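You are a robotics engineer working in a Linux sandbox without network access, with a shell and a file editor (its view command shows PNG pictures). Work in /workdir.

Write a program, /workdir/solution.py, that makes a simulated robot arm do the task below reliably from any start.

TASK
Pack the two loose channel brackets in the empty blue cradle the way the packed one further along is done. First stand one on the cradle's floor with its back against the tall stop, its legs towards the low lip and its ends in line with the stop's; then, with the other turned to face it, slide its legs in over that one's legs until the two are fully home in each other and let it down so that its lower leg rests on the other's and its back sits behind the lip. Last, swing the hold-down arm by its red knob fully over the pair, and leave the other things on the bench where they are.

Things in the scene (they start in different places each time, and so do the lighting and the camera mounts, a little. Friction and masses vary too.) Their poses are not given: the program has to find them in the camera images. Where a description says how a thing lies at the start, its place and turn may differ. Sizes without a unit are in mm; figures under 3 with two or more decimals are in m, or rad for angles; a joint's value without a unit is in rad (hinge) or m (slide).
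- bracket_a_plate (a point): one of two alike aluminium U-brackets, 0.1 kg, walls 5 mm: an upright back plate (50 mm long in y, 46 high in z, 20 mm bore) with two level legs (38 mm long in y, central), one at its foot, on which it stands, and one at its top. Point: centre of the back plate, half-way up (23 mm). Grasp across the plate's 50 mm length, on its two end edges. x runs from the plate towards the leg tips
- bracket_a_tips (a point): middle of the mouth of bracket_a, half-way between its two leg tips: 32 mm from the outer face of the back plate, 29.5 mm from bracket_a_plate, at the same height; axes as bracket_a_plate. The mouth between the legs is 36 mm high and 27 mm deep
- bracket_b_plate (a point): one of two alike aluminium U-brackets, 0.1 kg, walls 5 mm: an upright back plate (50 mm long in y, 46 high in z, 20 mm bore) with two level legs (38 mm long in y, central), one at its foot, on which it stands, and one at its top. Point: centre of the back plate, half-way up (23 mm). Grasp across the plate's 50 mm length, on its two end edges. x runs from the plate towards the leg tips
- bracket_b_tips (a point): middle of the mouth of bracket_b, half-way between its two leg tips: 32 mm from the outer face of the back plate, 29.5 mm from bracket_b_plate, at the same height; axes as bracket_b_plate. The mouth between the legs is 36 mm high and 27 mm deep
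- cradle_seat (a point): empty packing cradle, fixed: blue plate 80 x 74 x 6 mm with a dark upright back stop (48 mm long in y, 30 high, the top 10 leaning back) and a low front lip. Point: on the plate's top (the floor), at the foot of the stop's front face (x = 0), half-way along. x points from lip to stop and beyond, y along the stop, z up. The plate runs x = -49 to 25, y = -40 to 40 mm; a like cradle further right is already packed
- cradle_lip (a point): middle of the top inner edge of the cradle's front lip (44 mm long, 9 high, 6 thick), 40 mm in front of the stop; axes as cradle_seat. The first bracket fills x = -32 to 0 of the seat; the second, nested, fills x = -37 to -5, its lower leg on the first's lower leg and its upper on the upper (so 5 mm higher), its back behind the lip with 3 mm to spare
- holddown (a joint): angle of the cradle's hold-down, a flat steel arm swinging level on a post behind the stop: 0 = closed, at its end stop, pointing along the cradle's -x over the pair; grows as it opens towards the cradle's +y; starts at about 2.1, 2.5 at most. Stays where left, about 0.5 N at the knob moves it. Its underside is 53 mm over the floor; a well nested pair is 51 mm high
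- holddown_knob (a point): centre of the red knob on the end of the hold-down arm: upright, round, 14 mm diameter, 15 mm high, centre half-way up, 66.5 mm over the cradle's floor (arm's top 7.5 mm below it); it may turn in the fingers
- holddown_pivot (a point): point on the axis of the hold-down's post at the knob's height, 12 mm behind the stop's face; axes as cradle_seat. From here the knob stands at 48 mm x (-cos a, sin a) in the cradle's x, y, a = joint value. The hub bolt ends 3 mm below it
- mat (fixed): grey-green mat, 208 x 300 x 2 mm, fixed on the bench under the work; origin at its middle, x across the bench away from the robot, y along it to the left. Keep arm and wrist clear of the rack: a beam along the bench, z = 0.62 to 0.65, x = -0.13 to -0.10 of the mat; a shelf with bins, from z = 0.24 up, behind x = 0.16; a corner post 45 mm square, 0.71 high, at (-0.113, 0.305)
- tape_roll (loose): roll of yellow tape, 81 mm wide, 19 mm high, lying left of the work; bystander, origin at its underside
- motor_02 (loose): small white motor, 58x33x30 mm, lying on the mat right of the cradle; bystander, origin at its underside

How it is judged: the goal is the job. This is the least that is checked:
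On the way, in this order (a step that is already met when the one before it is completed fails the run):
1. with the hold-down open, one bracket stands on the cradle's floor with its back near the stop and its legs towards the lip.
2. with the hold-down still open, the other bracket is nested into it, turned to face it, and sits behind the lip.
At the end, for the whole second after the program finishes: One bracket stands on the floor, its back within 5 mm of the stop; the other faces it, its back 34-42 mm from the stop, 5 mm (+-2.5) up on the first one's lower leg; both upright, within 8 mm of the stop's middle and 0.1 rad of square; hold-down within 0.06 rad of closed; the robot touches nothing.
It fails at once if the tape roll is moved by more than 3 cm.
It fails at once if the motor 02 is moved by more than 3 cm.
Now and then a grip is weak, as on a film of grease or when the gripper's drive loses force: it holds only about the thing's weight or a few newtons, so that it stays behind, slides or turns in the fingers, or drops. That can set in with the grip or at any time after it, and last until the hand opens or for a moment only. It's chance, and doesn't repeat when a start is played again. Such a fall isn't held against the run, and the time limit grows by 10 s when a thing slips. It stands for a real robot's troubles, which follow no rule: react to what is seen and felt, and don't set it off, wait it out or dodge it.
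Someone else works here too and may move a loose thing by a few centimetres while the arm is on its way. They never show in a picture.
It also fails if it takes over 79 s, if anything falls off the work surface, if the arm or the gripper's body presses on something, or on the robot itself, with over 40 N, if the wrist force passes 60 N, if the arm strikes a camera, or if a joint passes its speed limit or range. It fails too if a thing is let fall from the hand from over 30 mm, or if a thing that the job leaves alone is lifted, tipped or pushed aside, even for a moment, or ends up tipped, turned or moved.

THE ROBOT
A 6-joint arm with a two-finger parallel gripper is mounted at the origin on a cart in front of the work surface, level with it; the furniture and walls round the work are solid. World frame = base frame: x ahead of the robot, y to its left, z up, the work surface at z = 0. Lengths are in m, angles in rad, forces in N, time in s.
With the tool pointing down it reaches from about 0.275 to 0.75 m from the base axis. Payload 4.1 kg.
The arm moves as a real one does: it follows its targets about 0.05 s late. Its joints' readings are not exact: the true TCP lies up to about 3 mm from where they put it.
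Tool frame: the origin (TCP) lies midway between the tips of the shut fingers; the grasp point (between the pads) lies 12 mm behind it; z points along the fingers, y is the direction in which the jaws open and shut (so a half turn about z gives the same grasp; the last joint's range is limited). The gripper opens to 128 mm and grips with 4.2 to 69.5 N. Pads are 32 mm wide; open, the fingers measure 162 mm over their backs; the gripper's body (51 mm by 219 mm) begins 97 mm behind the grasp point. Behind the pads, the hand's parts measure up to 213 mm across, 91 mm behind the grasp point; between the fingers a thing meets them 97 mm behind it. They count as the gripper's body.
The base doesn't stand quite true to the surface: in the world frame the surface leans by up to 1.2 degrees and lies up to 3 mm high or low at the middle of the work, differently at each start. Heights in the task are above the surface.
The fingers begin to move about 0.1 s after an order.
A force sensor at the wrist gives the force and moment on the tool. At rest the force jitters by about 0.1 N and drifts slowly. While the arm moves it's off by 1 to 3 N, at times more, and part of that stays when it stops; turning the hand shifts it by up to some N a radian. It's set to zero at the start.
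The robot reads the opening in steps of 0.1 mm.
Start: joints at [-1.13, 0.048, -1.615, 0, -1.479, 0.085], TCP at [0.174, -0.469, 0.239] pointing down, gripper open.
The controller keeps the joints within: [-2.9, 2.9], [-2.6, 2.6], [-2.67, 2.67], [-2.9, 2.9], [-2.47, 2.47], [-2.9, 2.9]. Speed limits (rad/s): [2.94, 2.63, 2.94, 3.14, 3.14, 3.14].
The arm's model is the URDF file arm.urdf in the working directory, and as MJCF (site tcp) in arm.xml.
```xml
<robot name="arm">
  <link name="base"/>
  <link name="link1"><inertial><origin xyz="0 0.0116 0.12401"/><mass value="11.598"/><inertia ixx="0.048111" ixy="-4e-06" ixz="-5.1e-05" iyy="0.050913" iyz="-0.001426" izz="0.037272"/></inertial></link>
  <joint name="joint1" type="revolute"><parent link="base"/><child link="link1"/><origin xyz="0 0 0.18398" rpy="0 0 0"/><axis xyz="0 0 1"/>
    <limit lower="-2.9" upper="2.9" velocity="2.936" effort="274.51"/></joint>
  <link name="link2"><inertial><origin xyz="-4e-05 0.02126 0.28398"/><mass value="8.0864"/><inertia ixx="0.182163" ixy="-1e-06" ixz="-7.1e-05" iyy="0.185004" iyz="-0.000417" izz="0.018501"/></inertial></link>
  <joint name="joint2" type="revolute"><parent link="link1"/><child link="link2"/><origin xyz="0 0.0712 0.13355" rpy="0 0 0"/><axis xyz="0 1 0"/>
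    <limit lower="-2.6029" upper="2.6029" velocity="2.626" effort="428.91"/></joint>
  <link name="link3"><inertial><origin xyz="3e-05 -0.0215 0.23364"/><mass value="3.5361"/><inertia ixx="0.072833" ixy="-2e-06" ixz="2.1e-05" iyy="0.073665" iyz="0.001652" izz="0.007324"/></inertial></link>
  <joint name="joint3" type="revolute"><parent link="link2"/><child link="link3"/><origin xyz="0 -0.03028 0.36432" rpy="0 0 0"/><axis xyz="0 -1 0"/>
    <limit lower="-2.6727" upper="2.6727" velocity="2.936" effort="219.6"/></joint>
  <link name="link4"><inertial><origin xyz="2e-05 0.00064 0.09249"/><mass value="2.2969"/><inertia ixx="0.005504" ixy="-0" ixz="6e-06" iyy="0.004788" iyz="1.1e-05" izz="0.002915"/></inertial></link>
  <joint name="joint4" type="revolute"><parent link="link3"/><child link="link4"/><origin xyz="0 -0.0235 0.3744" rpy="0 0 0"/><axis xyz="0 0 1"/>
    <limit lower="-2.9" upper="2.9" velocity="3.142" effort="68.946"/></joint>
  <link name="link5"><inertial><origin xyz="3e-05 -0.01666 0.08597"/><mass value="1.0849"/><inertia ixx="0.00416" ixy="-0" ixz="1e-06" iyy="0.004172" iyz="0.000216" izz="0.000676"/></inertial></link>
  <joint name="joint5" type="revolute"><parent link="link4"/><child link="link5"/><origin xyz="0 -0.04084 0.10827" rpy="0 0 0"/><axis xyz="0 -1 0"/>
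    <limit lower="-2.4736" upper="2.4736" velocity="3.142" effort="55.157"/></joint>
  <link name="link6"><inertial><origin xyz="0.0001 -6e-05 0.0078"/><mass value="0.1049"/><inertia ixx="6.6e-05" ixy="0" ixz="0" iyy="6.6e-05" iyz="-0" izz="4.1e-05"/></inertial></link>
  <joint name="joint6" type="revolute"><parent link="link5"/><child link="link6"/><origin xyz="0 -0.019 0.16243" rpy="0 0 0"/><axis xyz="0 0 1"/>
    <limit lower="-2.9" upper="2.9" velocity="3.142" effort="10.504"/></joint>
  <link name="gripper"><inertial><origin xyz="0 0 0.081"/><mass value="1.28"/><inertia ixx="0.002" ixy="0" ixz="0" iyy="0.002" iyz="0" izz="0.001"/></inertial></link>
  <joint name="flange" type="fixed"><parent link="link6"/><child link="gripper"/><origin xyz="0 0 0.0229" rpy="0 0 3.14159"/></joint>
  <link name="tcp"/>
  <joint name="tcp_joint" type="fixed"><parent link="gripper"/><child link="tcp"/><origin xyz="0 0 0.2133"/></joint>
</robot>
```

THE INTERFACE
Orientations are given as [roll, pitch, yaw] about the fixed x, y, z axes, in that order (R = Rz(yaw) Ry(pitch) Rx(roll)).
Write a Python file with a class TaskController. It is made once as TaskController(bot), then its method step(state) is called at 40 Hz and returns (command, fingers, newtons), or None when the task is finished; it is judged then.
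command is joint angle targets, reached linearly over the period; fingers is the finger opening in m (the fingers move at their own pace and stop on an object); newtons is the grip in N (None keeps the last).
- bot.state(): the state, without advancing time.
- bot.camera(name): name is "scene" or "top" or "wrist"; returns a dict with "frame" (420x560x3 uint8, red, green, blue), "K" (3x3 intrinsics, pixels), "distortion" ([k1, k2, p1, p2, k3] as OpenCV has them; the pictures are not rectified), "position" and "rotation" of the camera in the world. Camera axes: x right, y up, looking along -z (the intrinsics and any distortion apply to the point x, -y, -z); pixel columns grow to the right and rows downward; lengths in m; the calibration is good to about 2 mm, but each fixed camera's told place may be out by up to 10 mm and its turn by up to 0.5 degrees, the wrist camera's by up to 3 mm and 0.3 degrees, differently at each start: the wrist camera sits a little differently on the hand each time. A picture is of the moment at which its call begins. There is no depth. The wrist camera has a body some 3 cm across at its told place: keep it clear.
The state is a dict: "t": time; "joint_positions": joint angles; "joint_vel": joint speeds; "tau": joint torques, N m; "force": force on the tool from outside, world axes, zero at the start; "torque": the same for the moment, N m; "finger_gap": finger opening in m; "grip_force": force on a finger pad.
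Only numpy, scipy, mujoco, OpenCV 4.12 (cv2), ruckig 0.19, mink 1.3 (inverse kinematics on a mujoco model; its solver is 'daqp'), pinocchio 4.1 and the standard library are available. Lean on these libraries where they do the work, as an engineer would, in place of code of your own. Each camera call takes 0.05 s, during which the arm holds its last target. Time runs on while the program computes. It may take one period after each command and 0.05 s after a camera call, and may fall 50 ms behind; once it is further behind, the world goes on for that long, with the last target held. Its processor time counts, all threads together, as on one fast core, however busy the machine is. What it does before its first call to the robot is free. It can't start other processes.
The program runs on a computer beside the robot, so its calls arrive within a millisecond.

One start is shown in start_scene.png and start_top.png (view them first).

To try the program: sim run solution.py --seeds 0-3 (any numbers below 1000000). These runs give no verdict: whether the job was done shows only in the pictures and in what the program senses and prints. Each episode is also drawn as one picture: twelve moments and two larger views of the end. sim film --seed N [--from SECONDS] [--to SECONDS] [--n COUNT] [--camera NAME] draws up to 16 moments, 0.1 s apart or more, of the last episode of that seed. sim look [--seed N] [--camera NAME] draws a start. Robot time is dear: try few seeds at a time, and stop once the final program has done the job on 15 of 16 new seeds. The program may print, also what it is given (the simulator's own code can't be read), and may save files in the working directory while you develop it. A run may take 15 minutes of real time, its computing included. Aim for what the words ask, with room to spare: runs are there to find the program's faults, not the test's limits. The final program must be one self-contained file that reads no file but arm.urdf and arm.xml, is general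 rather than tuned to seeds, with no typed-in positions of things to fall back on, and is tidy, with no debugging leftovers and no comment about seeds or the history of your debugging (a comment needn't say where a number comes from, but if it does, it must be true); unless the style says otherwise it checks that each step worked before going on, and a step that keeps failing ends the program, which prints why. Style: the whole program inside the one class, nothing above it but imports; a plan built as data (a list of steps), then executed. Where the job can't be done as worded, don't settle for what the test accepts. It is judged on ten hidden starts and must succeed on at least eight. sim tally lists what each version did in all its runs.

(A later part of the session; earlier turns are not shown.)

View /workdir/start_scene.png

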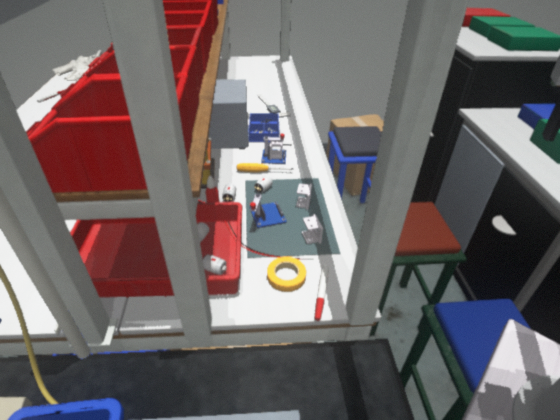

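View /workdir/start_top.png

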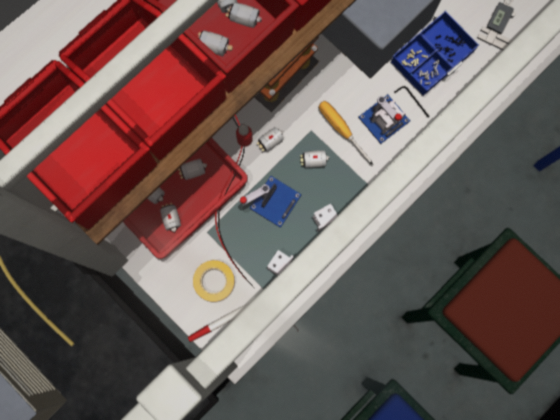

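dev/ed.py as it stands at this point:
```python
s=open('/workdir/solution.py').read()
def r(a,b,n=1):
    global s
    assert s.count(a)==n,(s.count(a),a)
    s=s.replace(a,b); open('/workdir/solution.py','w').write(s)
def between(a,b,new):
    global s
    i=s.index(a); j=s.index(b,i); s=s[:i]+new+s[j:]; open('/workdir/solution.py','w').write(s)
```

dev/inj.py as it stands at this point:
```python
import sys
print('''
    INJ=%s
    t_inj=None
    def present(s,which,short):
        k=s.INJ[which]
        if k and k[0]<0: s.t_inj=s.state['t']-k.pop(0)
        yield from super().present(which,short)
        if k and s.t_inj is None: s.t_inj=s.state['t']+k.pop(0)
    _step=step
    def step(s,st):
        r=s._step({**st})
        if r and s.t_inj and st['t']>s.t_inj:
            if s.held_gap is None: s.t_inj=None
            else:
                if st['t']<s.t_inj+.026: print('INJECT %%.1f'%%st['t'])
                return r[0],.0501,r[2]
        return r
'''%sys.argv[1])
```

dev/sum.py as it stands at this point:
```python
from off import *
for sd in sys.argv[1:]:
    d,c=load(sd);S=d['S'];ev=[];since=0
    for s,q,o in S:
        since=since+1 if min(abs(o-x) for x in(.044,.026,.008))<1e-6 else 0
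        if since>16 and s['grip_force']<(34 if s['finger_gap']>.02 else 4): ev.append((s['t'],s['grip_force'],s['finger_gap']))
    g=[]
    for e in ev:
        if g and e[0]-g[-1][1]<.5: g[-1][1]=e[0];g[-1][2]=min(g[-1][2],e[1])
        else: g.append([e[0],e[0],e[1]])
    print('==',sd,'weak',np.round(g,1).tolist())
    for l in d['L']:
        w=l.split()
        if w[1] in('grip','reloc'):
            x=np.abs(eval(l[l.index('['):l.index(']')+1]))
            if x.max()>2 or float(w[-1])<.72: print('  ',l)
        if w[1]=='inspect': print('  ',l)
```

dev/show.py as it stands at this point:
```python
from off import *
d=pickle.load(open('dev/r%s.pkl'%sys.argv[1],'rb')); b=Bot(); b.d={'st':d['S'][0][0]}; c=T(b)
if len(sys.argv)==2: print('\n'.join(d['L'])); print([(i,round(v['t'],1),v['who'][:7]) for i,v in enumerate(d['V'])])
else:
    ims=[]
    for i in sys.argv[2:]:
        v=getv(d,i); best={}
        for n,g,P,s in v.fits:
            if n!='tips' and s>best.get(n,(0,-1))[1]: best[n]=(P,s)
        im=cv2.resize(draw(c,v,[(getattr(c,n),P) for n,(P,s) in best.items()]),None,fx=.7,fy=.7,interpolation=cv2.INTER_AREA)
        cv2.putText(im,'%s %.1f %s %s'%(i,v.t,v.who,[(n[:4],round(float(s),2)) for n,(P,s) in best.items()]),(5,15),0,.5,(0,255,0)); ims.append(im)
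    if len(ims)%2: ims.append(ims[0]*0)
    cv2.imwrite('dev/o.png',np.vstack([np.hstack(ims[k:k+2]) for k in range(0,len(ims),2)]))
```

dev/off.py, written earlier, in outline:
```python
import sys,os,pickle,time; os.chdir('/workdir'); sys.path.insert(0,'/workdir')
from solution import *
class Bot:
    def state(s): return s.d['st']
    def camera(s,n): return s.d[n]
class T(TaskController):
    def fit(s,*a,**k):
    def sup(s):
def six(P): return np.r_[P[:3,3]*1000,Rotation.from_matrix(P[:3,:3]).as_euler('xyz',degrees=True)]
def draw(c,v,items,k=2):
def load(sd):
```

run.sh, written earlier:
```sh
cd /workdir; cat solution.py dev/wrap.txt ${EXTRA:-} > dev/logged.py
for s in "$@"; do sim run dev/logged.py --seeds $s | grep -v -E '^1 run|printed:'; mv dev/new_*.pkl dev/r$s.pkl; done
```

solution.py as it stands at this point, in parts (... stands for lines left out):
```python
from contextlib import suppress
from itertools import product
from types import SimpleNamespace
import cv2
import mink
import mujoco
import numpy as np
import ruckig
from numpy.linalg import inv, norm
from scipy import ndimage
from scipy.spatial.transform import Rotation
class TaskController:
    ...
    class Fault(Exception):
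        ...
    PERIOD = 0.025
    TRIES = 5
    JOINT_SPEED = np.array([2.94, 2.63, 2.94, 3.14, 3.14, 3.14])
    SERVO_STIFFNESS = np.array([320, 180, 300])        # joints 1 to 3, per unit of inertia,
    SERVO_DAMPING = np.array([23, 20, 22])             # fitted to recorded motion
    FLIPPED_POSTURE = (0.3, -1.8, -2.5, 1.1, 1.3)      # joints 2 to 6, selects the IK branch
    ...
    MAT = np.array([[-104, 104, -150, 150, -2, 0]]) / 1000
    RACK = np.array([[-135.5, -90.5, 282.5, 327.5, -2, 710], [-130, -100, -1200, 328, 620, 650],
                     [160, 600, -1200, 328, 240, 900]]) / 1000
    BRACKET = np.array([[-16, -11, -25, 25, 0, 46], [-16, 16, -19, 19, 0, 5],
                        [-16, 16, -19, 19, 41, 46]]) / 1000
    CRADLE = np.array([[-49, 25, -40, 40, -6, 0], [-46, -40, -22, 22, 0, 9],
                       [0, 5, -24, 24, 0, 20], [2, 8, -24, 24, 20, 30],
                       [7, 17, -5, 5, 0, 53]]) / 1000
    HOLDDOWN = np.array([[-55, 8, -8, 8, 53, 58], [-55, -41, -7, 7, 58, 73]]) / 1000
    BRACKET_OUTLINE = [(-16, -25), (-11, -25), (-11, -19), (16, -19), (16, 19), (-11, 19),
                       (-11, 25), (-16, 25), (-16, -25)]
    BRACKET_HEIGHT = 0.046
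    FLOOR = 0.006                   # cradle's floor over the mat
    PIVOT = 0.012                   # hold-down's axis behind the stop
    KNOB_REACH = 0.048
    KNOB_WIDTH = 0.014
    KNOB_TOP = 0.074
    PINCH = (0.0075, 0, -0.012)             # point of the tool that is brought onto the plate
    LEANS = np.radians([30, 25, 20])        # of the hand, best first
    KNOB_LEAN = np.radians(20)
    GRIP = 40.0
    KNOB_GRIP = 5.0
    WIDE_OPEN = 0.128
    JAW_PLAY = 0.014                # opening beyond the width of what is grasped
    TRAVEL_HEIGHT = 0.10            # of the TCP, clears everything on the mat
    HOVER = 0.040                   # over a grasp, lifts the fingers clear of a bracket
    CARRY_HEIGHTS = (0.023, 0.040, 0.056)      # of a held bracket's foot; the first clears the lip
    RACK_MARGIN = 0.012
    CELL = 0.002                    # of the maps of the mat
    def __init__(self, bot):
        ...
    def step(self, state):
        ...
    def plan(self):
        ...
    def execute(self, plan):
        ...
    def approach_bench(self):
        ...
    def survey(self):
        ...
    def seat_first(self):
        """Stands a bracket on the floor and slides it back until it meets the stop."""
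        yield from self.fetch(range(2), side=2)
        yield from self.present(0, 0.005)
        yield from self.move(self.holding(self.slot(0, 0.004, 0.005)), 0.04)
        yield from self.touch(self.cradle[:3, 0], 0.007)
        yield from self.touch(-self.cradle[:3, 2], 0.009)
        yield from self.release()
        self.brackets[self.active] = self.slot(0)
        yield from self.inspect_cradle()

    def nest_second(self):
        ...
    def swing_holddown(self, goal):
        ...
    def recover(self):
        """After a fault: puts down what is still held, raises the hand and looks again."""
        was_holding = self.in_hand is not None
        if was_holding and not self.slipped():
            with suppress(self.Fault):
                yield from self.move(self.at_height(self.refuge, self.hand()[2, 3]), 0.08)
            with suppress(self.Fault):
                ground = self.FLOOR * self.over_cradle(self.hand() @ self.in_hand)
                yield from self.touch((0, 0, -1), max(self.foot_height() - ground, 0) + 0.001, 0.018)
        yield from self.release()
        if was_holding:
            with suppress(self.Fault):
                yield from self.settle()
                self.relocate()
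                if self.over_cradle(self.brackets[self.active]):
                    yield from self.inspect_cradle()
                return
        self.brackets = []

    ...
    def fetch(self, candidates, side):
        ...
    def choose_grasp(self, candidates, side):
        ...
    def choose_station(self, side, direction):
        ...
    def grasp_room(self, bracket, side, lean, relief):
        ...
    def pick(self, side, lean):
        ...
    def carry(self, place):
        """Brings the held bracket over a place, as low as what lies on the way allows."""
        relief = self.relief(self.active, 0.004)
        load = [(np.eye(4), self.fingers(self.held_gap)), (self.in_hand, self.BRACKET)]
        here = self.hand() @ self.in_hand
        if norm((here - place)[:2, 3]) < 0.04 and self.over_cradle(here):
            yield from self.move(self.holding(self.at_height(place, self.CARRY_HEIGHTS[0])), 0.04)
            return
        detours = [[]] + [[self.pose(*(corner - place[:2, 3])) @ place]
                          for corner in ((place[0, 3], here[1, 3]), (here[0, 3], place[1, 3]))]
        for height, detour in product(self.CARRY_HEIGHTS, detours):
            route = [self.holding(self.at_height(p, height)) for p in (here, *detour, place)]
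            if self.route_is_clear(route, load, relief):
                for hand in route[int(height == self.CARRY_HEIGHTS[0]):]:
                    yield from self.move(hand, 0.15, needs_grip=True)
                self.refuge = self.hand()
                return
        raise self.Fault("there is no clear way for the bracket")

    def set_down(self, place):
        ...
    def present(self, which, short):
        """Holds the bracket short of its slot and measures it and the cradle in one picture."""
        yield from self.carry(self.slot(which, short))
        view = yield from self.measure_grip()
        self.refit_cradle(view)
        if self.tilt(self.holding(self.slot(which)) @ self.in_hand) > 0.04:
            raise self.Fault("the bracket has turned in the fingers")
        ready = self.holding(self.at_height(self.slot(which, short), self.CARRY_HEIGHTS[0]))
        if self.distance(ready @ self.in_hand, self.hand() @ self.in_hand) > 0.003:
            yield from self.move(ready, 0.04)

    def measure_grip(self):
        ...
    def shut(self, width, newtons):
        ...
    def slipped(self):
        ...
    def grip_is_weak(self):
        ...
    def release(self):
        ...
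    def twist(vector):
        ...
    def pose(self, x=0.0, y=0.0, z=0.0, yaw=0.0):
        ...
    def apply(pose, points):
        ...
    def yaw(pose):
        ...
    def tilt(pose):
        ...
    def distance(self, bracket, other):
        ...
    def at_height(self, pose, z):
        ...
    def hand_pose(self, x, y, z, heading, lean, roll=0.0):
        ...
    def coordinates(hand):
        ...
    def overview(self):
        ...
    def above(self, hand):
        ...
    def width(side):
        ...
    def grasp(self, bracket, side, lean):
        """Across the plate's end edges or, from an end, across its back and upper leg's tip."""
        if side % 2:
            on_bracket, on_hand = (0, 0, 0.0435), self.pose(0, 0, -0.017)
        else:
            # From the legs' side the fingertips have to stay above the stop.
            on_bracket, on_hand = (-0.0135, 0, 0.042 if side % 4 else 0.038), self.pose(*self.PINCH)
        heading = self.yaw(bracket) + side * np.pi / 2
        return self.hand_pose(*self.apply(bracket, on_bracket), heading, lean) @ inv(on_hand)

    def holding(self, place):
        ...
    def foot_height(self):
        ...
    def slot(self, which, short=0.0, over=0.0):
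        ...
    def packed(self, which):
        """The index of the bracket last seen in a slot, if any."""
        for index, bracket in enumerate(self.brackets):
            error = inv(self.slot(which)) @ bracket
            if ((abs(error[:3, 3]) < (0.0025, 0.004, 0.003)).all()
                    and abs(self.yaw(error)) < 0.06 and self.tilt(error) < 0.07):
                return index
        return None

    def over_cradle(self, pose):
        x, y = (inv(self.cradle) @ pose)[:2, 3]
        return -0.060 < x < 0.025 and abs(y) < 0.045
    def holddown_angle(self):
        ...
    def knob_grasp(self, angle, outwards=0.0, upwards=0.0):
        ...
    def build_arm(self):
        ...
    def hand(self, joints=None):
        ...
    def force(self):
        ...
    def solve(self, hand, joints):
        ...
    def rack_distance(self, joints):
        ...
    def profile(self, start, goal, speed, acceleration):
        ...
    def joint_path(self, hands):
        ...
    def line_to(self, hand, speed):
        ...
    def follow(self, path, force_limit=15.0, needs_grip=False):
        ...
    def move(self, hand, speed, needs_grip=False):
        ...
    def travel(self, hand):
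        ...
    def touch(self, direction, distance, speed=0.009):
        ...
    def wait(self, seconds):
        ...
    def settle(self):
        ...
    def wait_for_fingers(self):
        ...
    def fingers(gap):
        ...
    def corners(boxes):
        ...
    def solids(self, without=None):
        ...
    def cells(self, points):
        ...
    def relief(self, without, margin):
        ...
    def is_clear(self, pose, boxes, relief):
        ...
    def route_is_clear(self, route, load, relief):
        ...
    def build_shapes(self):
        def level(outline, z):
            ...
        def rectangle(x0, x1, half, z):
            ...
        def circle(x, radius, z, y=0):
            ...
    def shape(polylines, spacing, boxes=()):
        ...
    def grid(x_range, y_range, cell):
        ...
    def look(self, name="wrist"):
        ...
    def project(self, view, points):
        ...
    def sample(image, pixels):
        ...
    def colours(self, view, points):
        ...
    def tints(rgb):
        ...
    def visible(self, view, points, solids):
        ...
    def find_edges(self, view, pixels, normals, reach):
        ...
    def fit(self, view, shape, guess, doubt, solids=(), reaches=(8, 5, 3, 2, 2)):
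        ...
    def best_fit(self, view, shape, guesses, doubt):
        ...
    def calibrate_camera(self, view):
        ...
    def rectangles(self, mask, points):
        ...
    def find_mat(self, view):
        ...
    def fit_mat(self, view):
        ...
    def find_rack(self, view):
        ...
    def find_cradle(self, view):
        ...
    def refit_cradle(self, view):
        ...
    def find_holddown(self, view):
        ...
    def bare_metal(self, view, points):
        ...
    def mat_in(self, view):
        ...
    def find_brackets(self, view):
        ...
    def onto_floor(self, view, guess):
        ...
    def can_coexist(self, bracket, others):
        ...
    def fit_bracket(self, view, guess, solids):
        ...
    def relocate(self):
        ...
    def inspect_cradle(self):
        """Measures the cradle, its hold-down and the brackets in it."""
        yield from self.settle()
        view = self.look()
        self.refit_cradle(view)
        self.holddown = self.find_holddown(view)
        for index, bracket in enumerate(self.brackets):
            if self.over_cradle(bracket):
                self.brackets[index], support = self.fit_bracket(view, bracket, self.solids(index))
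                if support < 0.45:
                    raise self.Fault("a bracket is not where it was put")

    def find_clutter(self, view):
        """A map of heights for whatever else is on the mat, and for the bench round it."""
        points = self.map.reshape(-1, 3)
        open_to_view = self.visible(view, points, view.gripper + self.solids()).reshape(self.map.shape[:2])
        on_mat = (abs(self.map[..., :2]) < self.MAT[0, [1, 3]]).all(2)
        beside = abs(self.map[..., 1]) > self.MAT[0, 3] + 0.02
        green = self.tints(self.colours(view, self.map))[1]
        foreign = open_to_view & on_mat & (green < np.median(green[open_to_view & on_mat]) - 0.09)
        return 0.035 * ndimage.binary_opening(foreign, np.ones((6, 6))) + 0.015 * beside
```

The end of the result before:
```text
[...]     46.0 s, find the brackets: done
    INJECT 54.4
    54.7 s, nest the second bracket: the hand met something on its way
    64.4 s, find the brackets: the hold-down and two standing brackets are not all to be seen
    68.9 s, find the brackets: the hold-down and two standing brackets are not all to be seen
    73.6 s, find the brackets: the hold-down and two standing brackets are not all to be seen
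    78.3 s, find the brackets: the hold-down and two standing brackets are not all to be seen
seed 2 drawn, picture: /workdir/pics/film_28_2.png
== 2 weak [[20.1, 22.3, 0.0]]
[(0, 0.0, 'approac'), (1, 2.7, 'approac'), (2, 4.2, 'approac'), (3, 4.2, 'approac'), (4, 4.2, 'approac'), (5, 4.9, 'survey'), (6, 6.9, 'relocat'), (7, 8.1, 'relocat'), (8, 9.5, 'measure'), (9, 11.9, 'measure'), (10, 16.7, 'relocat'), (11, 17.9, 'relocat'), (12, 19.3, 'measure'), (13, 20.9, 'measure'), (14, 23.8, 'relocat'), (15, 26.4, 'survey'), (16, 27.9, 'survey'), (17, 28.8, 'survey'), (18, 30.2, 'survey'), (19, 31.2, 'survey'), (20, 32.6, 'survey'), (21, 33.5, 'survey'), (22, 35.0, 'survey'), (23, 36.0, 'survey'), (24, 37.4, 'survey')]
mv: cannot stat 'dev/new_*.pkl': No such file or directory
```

```bash
cd /workdir; sed -i "s/st\['t'\]>140/st['t']>78/" dev/wrap.txt; sim film --seed 2 --from 37.9 --to 43.4 --n 6 --camera wrist;  sim film --seed 2 --from 54.2 --to 57.5 --n 12 --camera wrist
```

View /workdir/pics/part_8_2.png

```text
picture: /workdir/pics/part_7_2.png
picture: /workdir/pics/part_8_2.png
```

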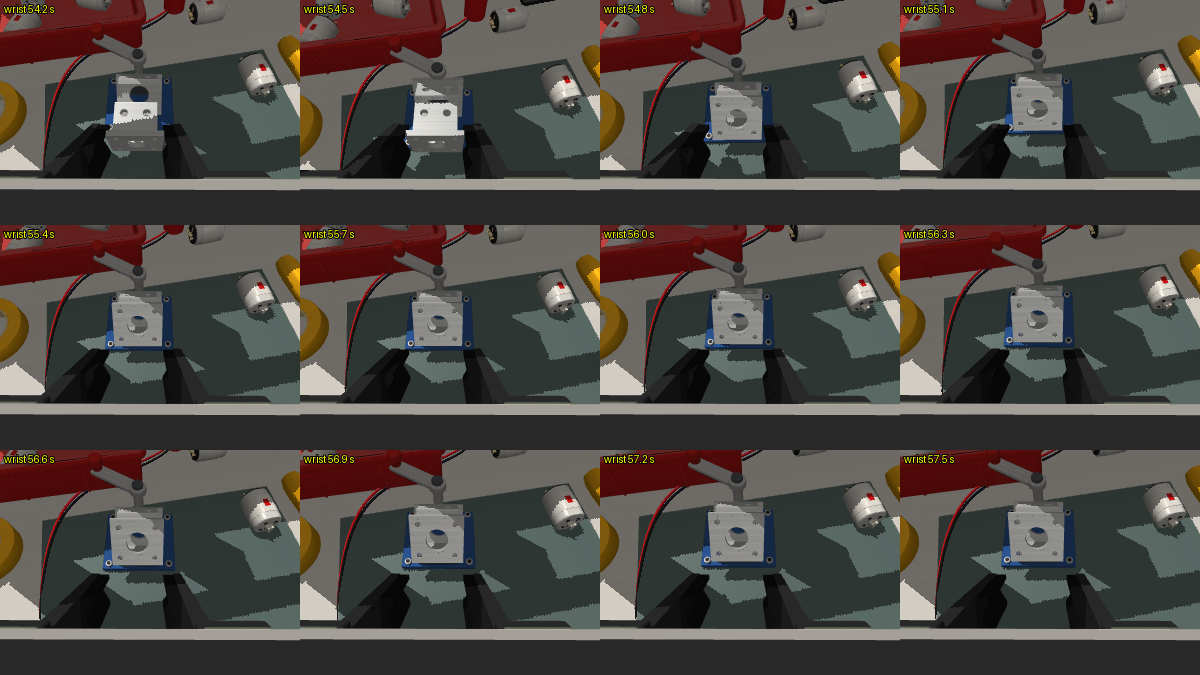

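```bash
cd /workdir; sim film --seed 2 --from 48.3 --to 53.8 --n 12 --camera wrist
```

View /workdir/pics/part_9_2.png

View /workdir/pics/part_7_2.png

```text
picture: /workdir/pics/part_9_2.png
```

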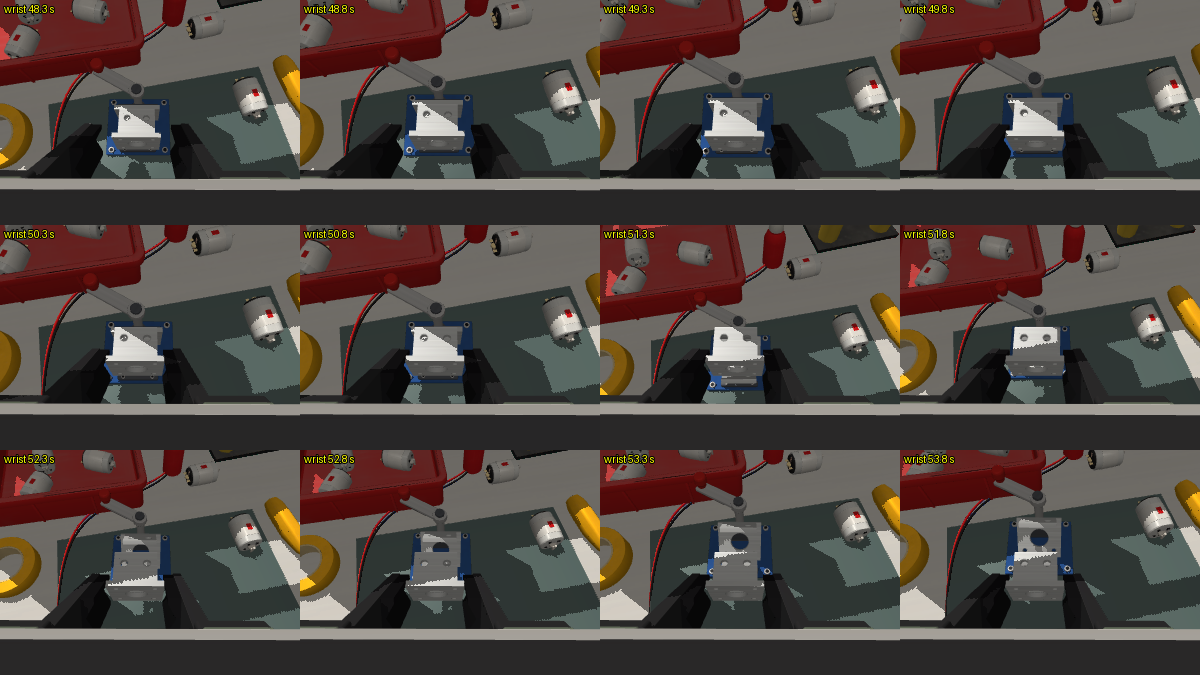

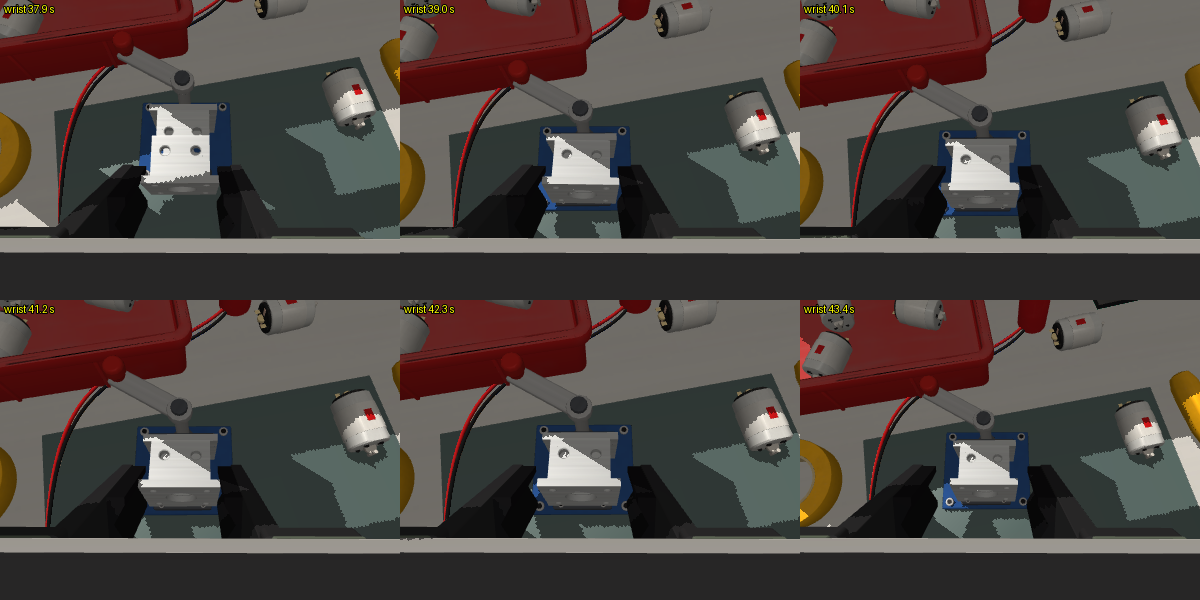

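```bash
cd /workdir/dev; python - <<'E'
from ed import *
r('''        if norm((here - place)[:2, 3]) < 0.04 and self.over_cradle(here):
''','''        if self.over_cradle(here) and self.over_cradle(place):
''')
r('''        for height, detour in product(self.CARRY_HEIGHTS, detours):''','''        hooked = norm((here - self.brackets[1 - self.active])[:2, 3]) < 0.034
        for height, detour in product(self.CARRY_HEIGHTS[:1] if hooked else self.CARRY_HEIGHTS, detours):''')
between("        yield from self.carry(self.slot(which, short))","        if self.tilt(self.holding",'''        here = self.hand() @ self.in_hand
        if which == 1 and self.over_cradle(here):
            short = max(-(inv(self.slot(1)) @ here)[0, 3], 0.005)
        yield from self.carry(self.slot(which, short))
        view = yield from self.measure_grip()
        self.refit_cradle(view)
        if which == 1:
            self.refit_bracket(view, 1 - self.active)
            if self.packed(0) is None:
                raise self.Fault("the first bracket has left its place")
''')
between("        for index, bracket in enumerate(self.brackets):\n            if self.over_cradle(bracket)","    def find_clutter",'''        for index, bracket in enumerate(self.brackets):
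            if self.over_cradle(bracket):
                self.refit_bracket(view, index)

    def refit_bracket(self, view, index):
        self.brackets[index], support = self.fit_bracket(view, self.brackets[index], self.solids(index))
        if support < 0.45:
            raise self.Fault("a bracket is not where it was put")

''')
r("0.042 if side","0.043 if side")
r("        yield from self.fetch(range(2), side=2)","        in_cradle = [index for index in range(2) if self.over_cradle(self.brackets[index])]\n        yield from self.fetch(in_cradle or range(2), side=2)")
r('''                if self.over_cradle(self.brackets[self.active]):
                    yield from''','''                if norm((self.brackets[self.active] - self.slot(1))[:2, 3]) < 0.06:
                    yield from''')
E
python inj.py "{0:[],1:[0.9,0.2]}" > inj.txt; cd ..; EXTRA=dev/inj.txt bash dev/run.sh 2; python dev/sum.py 2;  bash dev/run.sh 7 8 10 11; python dev/sum.py 7 8 10 11
```

```text
seed 2: ran (74.83 s, 5.78 s of it while the program computed)
  peaks (forces smoothed over 0.04 s; joint_speed as a share of its limit): {'wrist_N': 6.22, 'joint_speed': 0.6}
    4.2 s, go to the bench: done
    4.9 s, find the brackets: done
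    9.6 s, seat the first bracket: the grip has gone weak
    31.2 s, seat the first bracket: done
    INJECT 37.1
    42.2 s, nest the second bracket: the camera does not show the intended outcome
    45.0 s, find the brackets: done
    INJECT 50.7
    55.8 s, nest the second bracket: the camera does not show the intended outcome
    58.6 s, find the brackets: done
    60.7 s, nest the second bracket: the bracket is no longer where it was
    64.1 s, find the brackets: done
    66.3 s, nest the second bracket: the bracket is no longer where it was
    69.6 s, find the brackets: done
    71.8 s, nest the second bracket: the bracket is no longer where it was
    giving up: could not nest the second bracket in 5 tries
seed 2 drawn, picture: /workdir/pics/film_29_2.png
== 2 weak [[8.9, 11.3, 20.8], [27.2, 29.7, 18.2], [37.2, 40.7, 0.0], [50.8, 54.3, 0.0]]
   31.17 inspect [[-17.0, -0.4, 0.0, -0.0, 0.0, -179.9]] hd 2.097 [('c', 1.0), ('b', 0.77), ('b', 0.77)]
   42.17 inspect [[-14.6, -0.9, 0.1, 0.0, 0.0, 179.9], [-26.8, -0.3, 6.5, -0.1, 7.1, -0.1]] hd 2.087 [('c', 0.74), ('b', 0.73), ('b', 0.75), ('b', 0.5), ('b', 0.68)]
   47.12 reloc [-3.7, -0.0, 1.0, -0.7, 2.0, -0.7] 0.56
   48.30 reloc [-0.4, -0.1, 1.2, -0.2, 0.1, -0.2] 0.66
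   55.75 inspect [[-26.4, 0.1, 6.3, -0.0, 7.2, -0.1], [-16.7, -0.6, 0.1, -0.0, -0.0, -179.9]] hd 2.094 [('c', 0.74), ('b', 0.49), ('b', 0.6), ('b', 0.77), ('b', 0.79)]
seed 7: ran (53.67 s, 1.02 s of it while the program computed)
  peaks (forces smoothed over 0.04 s; joint_speed as a share of its limit): {'wrist_N': 10.69, 'joint_speed': 0.6}
    4.2 s, go to the bench: done
    4.9 s, find the brackets: done
    32.9 s, seat the first bracket: done
    42.9 s, nest the second bracket: done
    52.0 s, close the hold-down: done
seed 7 drawn, picture: /workdir/pics/film_30_7.png
seed 8: ran (53.98 s, 1.12 s of it while the program computed)
  peaks (forces smoothed over 0.04 s; joint_speed as a share of its limit): {'wrist_N': 8.78, 'joint_speed': 0.6}
    4.2 s, go to the bench: done
    5.0 s, find the brackets: done
    33.0 s, seat the first bracket: done
    43.0 s, nest the second bracket: done
    52.3 s, close the hold-down: done
seed 8 drawn, picture: /workdir/pics/film_31_8.png
seed 10: ran (58.88 s, 1.01 s of it while the program computed)
  peaks (forces smoothed over 0.04 s; joint_speed as a share of its limit): {'wrist_N': 10.79, 'joint_speed': 0.6}
    4.2 s, go to the bench: done
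    4.9 s, find the brackets: done
    17.8 s, seat the first bracket: the grip has gone weak
    37.8 s, seat the first bracket: done
    48.0 s, nest the second bracket: done
    57.2 s, close the hold-down: done
seed 10 drawn, picture: /workdir/pics/film_32_10.png
seed 11: ran (64.55 s, 2.67 s of it while the program computed)
  peaks (forces smoothed over 0.04 s; joint_speed as a share of its limit): {'wrist_N': 9.14, 'joint_speed': 0.6}
    4.2 s, go to the bench: done
    5.0 s, find the brackets: done
    17.5 s, seat the first bracket: the grip has gone weak
    37.7 s, seat the first bracket: done
    47.5 s, nest the second bracket: done
    57.0 s, close the hold-down: a bracket is not where it was put
    62.2 s, find the brackets: done
seed 11 drawn, picture: /workdir/pics/film_33_11.png
== 7 weak []
   32.94 inspect [[-16.0, 0.3, 0.0, -0.0, 0.0, 179.8]] hd 2.148 [('c', 0.84), ('b', 0.86), ('b', 0.88)]
   42.87 inspect [[-15.5, -0.2, 0.2, -0.0, 0.1, -179.5], [-20.9, -0.1, 5.1, -0.0, 0.1, -0.1]] hd 2.167 [('c', 0.82), ('b', 1.0), ('b', 0.98), ('b', 0.6), ('b', 0.64)]
   52.02 inspect [[-15.8, -0.4, 0.2, -0.1, 0.0, -179.6], [-21.1, -0.4, 5.1, -0.0, 0.1, -0.3]] hd -0.006 [('c', 0.7), ('b', 0.99), ('b', 0.69), ('b', 0.71), ('b', 0.6)]
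== 8 weak []
   32.95 inspect [[-15.8, -0.1, 0.0, 0.0, 0.0, -180.0]] hd 2.071 [('c', 0.91), ('b', 0.89), ('b', 0.91)]
   43.00 inspect [[-15.2, -0.5, 0.1, -0.1, 0.1, -179.8], [-20.6, -0.5, 5.0, 0.0, 0.0, 0.0]] hd 2.083 [('c', 0.91), ('b', 0.98), ('b', 0.96), ('b', 0.71), ('b', 0.74)]
   52.33 inspect [[-15.7, -0.5, 0.1, -0.1, 0.0, -179.9], [-21.2, -0.5, 5.1, 0.0, 0.0, -0.7]] hd 0.019 [('c', 0.92), ('b', 0.96), ('b', 0.62), ('b', 0.67), ('b', 0.69)]
== 10 weak [[17.8, 18.5, 22.4]]
   33.77 grip [-0.0, -0.0, 0.1, -0.0, 0.1, -0.1] 0.65
   37.83 inspect [[-15.7, 0.1, 0.0, -0.0, -0.0, 179.9]] hd 2.130 [('c', 0.88), ('b', 0.65), ('b', 0.67)]
   48.05 inspect [[-16.0, -0.0, 0.2, -0.0, -0.0, 180.0], [-21.1, 0.1, 5.1, 0.0, 0.0, -0.1]] hd 2.122 [('c', 0.83), ('b', 0.92), ('b', 0.92), ('b', 0.49), ('b', 0.5)]
   57.20 inspect [[-15.8, -0.1, 0.2, -0.0, -0.0, 180.0], [-21.0, -0.0, 5.1, 0.0, 0.0, -0.0]] hd -0.002 [('c', 0.96), ('b', 0.99), ('b', 0.73), ('b', 0.63), ('b', 0.62)]
== 11 weak [[17.5, 18.1, 2.8]]
   17.06 reloc [-0.2, 0.1, 0.0, 0.0, 0.0, 0.1] 0.7
   22.53 grip [0.0, 0.0, 0.0, 0.0, -0.0, -0.2] 0.67
   37.71 inspect [[-15.8, -2.6, 0.0, -0.0, -0.0, -180.0]] hd 2.061 [('c', 0.96), ('b', 0.7), ('b', 0.7)]
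   47.53 inspect [[-21.0, -0.5, 5.1, 0.0, -0.0, -0.0], [-15.9, -2.8, 0.2, -0.0, 0.0, 180.0]] hd 2.039 [('c', 0.93), ('b', 0.61), ('b', 0.6), ('b', 0.97), ('b', 0.97)]
```

```bash
cd /workdir; python dev/show.py 11 | sed -n '20,28p;$p' | cut -c1-900; python dev/show.py 10 -3 -1; cp dev/o.png dev/a.png; python dev/show.py 2 -2 -1; cp dev/o.png dev/b.png; python dev/show.py 11 21 22 29 30; python -c "
import cv2,numpy as np;cv2.imwrite('dev/o.png',np.vstack([cv2.imread('dev/%s.png'%n) for n in 'abo']))"
```

View /workdir/dev/o.png

```text
30.66 reloc [-0.1, -0.2, 0.0, -0.0, 0.0, -0.0] 0.76
31.11 shut 0.049318999999999995 40.0 [ 0.2 -0.1  1.9]
32.03 grip [-0.1, 0.0, 0.1, 0.0, 0.3, 0.0] 0.89
33.66 grip [-0.1, 0.1, -0.0, 0.0, 0.1, -0.0] 0.72
35.46 touch [ 1. -0. -0.] went 4.9 peak 3.5 [-2.   0.2 -0. ]
36.28 touch [-0. -0. -1.] went 3.7 peak 9.2 [-1.2  0.4 -0.3]
37.71 inspect [[-15.8, -2.6, 0.0, -0.0, -0.0, -180.0]] hd 2.061 [('c', 0.96), ('b', 0.7), ('b', 0.7)]
38.91 reloc [-0.6, 0.7, 0.0, -0.0, 0.0, -0.1] 0.92
40.11 reloc [-0.1, 0.2, 0.0, 0.0, 0.0, 0.1] 0.9
[(0, 0.0, 'approac'), (1, 2.7, 'approac'), (2, 4.2, 'approac'), (3, 4.2, 'approac'), (4, 4.2, 'approac'), (5, 5.0, 'survey'), (6, 6.7, 'relocat'), (7, 7.9, 'relocat'), (8, 9.3, 'measure'), (9, 11.1, 'measure'), (10, 15.8, 'relocat'), (11, 17.1, 'relocat'), (12, 19.6, 'relocat'), (13, 20.0, 'relocat'), (14, 21.2, 'relocat'), (15, 22.5, 'measure'), (16, 24.7, 'measure'), (17, 29.4, 'relocat'), (18, 30.7, 'relocat'), (19, 32.0, 'measure'), (20, 33.7, 'measure'), (21, 37.7, 'inspect'), (22, 38.9, 'relocat'), (23, 40.1, 'relocat'), (24, 41.5, 'measure'), (25, 42.6, 'measure'), (26, 47.5, 'inspect'), (27, 48.6, 'swing_h'), (28, 57.0, 'inspect'), (29, 59.2, 'survey'), (30, 60.7, 'survey'), (31, 62.2, 'survey')]
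```

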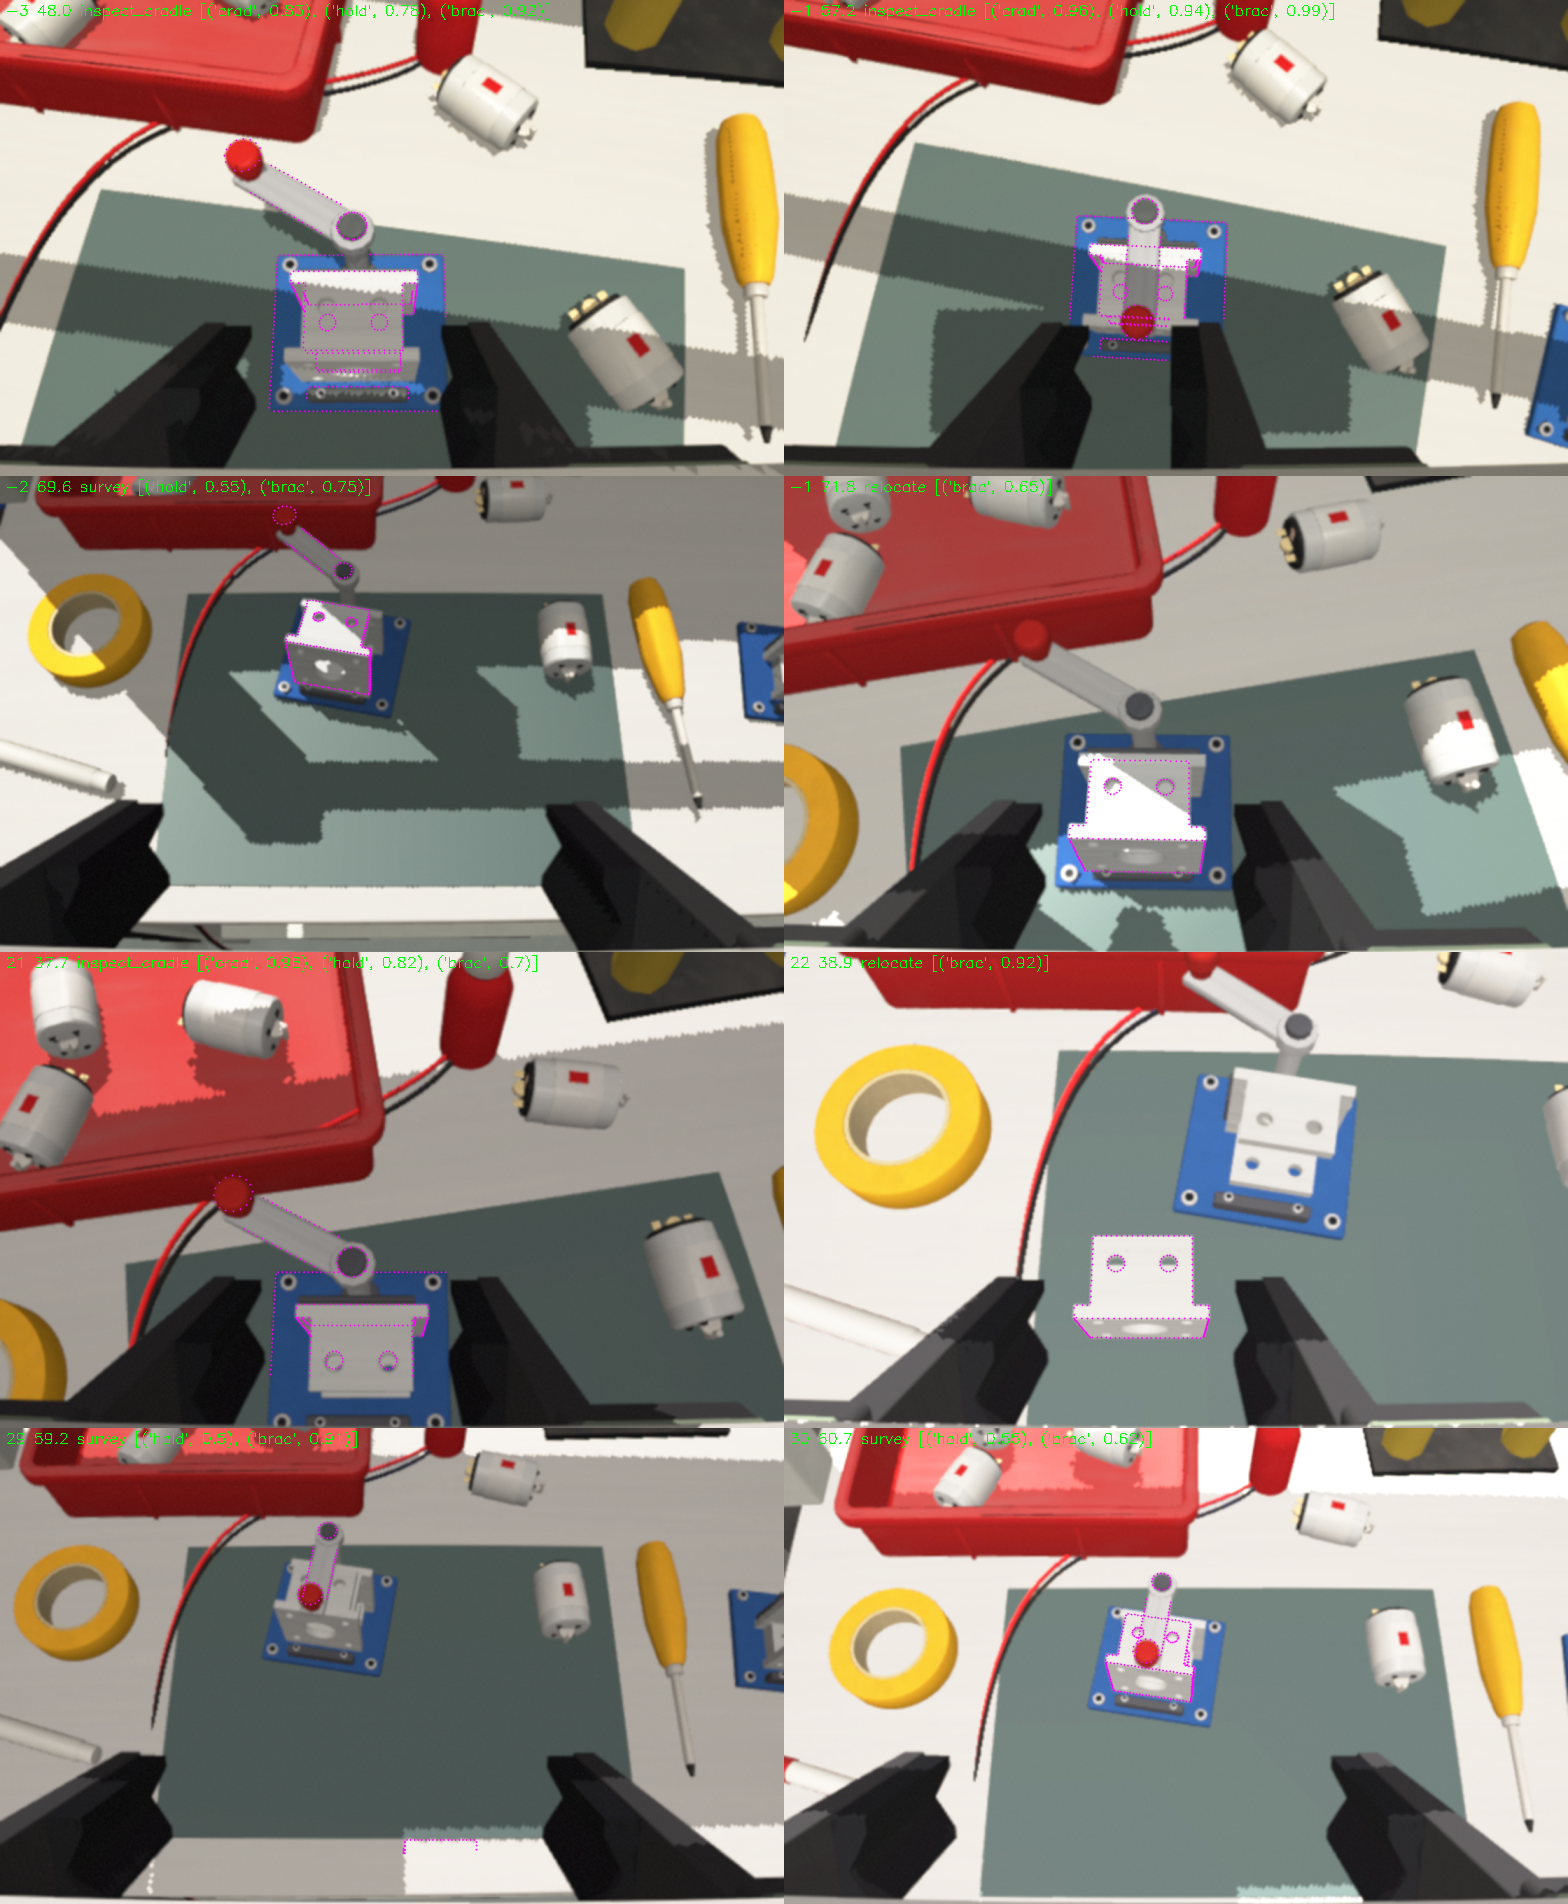

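```bash
cd /workdir/dev; python - <<'E'
from ed import *
r('''            support = np.average((abs(offset - jacobian @ update) < 1) & (contrast > 0.3), weights=length)
        return guess @ self.twist(change), support
''','''        found = (abs(offset - jacobian @ update) < 1) & (contrast > 0.3)
        if shape is self.bracket_shape:
            length[~found & self.metal_behind(view, pose, seen)] *= 0.25
        return guess @ self.twist(change), np.average(found, weights=length)

    def metal_behind(self, view, bracket, chosen):
        """Which of a bracket's edge points have metal on both sides, and so may not show."""
        metal = [(bracket, self.BRACKET)]
        if self.over_cradle(bracket) and bracket[:3, 0] @ self.cradle[:3, 0] > 0.9:
            metal.append((self.slot(0), self.BRACKET))
        points = self.apply(bracket, self.bracket_shape.points[chosen])
        rays = points - view.camera[:3, 3]
        across = np.cross(rays, self.bracket_shape.directions[chosen] @ bracket[:3, :3].T)
        across *= 0.001 / norm(across, axis=1, keepdims=True)
        return ~(self.visible(view, points + rays / 2 + across, metal)
                 | self.visible(view, points + rays / 2 - across, metal))
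''')
r("change, support = np.zeros(6), 0.0","change = np.zeros(6)")
E
cat > replay.py <<'E'
from off import *
for sd in sys.argv[1:]:
    d,c=load(sd);print('==',sd);out=[]
    for i,V in enumerate(d['V']):
        v=getv(d,i,c);c.look=lambda:v
        try:
            if v.who=='relocate': out.append('r%.2f'%c.fit_bracket(v,c.brackets[c.active],c.solids(c.active))[1])
            if v.who=='measure_grip':
                out.append('g%.2f'%c.fit(v,c.bracket_shape,v.hand@c.in_hand,(3,3,1,5,60,30),c.solids(c.active))[1])
                for n,g,P,s in v.fits:
                    if n=='cradle_shape': C=c.cradle; c.refit_cradle(v); out.append('C%s%.2f'%(six(inv(C)@c.cradle)[[0,1,5]],c.log[-1]))
            if v.who=='inspect_cradle':
                C=c.cradle;c.refit_cradle(v);c.holddown=c.find_holddown(v); out.append('I%s'%six(inv(C)@c.cradle)[[0,1,5]]+str([round(float(c.fit_bracket(v,b,c.solids(k))[1]),2) for k,b in enumerate(c.brackets) if c.over_cradle(b)]))
            if v.who=='survey':
                with suppress(c.Fault): c.holddown=c.find_holddown(v)
                L=[];c.fit_bracket=lambda *a:(L.append(T.fit_bracket(c,*a)),L[-1])[1];B=c.find_brackets(v);del c.fit_bracket
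                out.append('S%s/false%.2f'%([round(float(s),2) for p,s in L if any(p is b for b in B)],max([s for p,s in L if all(c.distance(p,b)>.006 for b in B)],default=0)))
        except c.Fault as e: out.append('FAULT %s'%e)
    print(' '.join(out))
E
cd ..; python dev/replay.py 2 5 6 7 8 10 11
```

```text
== 2
S[0.98, 0.94]/false0.27 r0.94 r0.93 g0.95 r0.90 r0.93 r0.92 g0.95 g0.96 r0.93 r0.94 g0.99 g0.94 C[-0.6  1.5 -0. ]0.98 I[0.1 0.  0. ][0.91] r0.97 r0.96 g0.98 g0.92 C[ 0.2 -0.6 -0.1]0.82 I[-0.1  0.4  0.1][0.79, 0.87] S[0.88, 0.82]/false0.46 r0.86 r0.85 g0.97 g0.96 C[-1.  -0.  -0.1]0.72 I[ 0.6 -0.   0. ][0.82, 0.81] S[0.84, 0.84]/false0.74 r0.82 S[0.84, 0.85]/false0.73 r0.85 S[0.83, 0.85]/false0.75 r0.85
== 5
S[0.96, 0.86]/false0.27 r0.96 r0.98 g0.96 g0.96 r0.97 r0.97 g0.96 g0.95 r0.92 r0.94 g0.96 g0.98 C[-1.   0.9  0. ]0.74 I[ 0.2 -0.2  0. ][0.98] r0.90 r0.91 g0.84 g0.87 C[ 0.4 -0.2 -0.1]0.77 I[-0.5 -0.   0.1][0.98, 0.9] S[0.89]/false0.63 S[0.85, 0.94]/false0.00 S[0.89]/false0.63 S[0.89]/false0.63
== 6
S[0.86, 0.87]/false0.00 r0.86 r0.88 g0.96 g0.98 r0.95 r0.96 g0.94 r0.95 r0.92 r0.96 g0.96 g0.92 r0.94 r0.96 g0.96 g0.99 C[-0.   0.6 -0. ]0.93 I[-0.2  0.1 -0.2][0.95] r0.96 r0.93 g0.95 g0.93 C[ 0.4 -0.3  0.1]0.88 I[-0.2  0.2  0.2][0.95, 0.91] I[-0.  -0.5 -0. ][0.77, 0.91]
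== 7
S[0.88, 0.95]/false0.00 r0.94 r0.92 g0.94 g0.95 r0.94 r0.93 g0.87 g0.90 r0.93 r0.98 g0.97 g0.98 C[0.3 0.8 0. ]0.83 I[-0.4 -0.4 -0. ][0.94] r0.93 r0.92 g0.95 g0.93 C[0.8 0.1 0. ]0.73 I[-0.4 -0.1 -0.1][1.0, 0.8] I[ 0.3  0.2 -0. ][0.99, 0.92]
== 8
S[0.86, 0.96]/false0.00 r0.96 r0.95 g0.99 g0.99 r0.96 r0.96 g0.94 g0.97 r0.94 r0.95 g0.98 g0.97 C[-0.4  1.6  0. ]0.87 I[0.1 0.1 0. ][0.95] r0.93 r0.94 g0.99 g0.97 C[ 0.2 -0.7 -0. ]0.90 I[-0.3  0.4 -0. ][0.98, 0.91] I[0.6 0.  0.1][0.96, 0.84]
== 10
S[0.93, 0.83]/false0.58 r0.99 r0.98 g0.98 g0.99 r0.96 r0.97 r0.95 r0.96 r0.97 g0.94 g0.95 r0.92 r0.95 g0.94 g0.88 C[-0.9  0.1 -0. ]0.84 I[ 0.  0. -0.][0.88] r0.98 r0.97 g0.98 g0.97 C[ 0.9 -0.  -0. ]0.88 I[-0.1  0.   0. ][0.98, 0.79] I[-0.   0.2 -0.1][0.99, 0.87]
== 11
S[0.93, 0.91]/false0.27 r0.97 r0.97 g0.98 g0.97 r0.90 r0.89 r0.91 r0.92 r0.92 g0.86 g0.96 r0.90 r0.92 g0.96 g0.91 C[-1.3 -0.8 -0.1]0.59 I[0.2 2.3 0. ][0.9] r0.98 r0.97 g0.97 g0.85 C[ 0.7 -0.3  0. ]0.83 I[-0.3  0.1  0.1][0.82, 0.99] I[0.3 0.1 0.1][0.58, 0.96] S[0.82, 0.95]/false0.27 S[0.82, 0.95]/false0.63 S[0.87, 0.92]/false0.00
```

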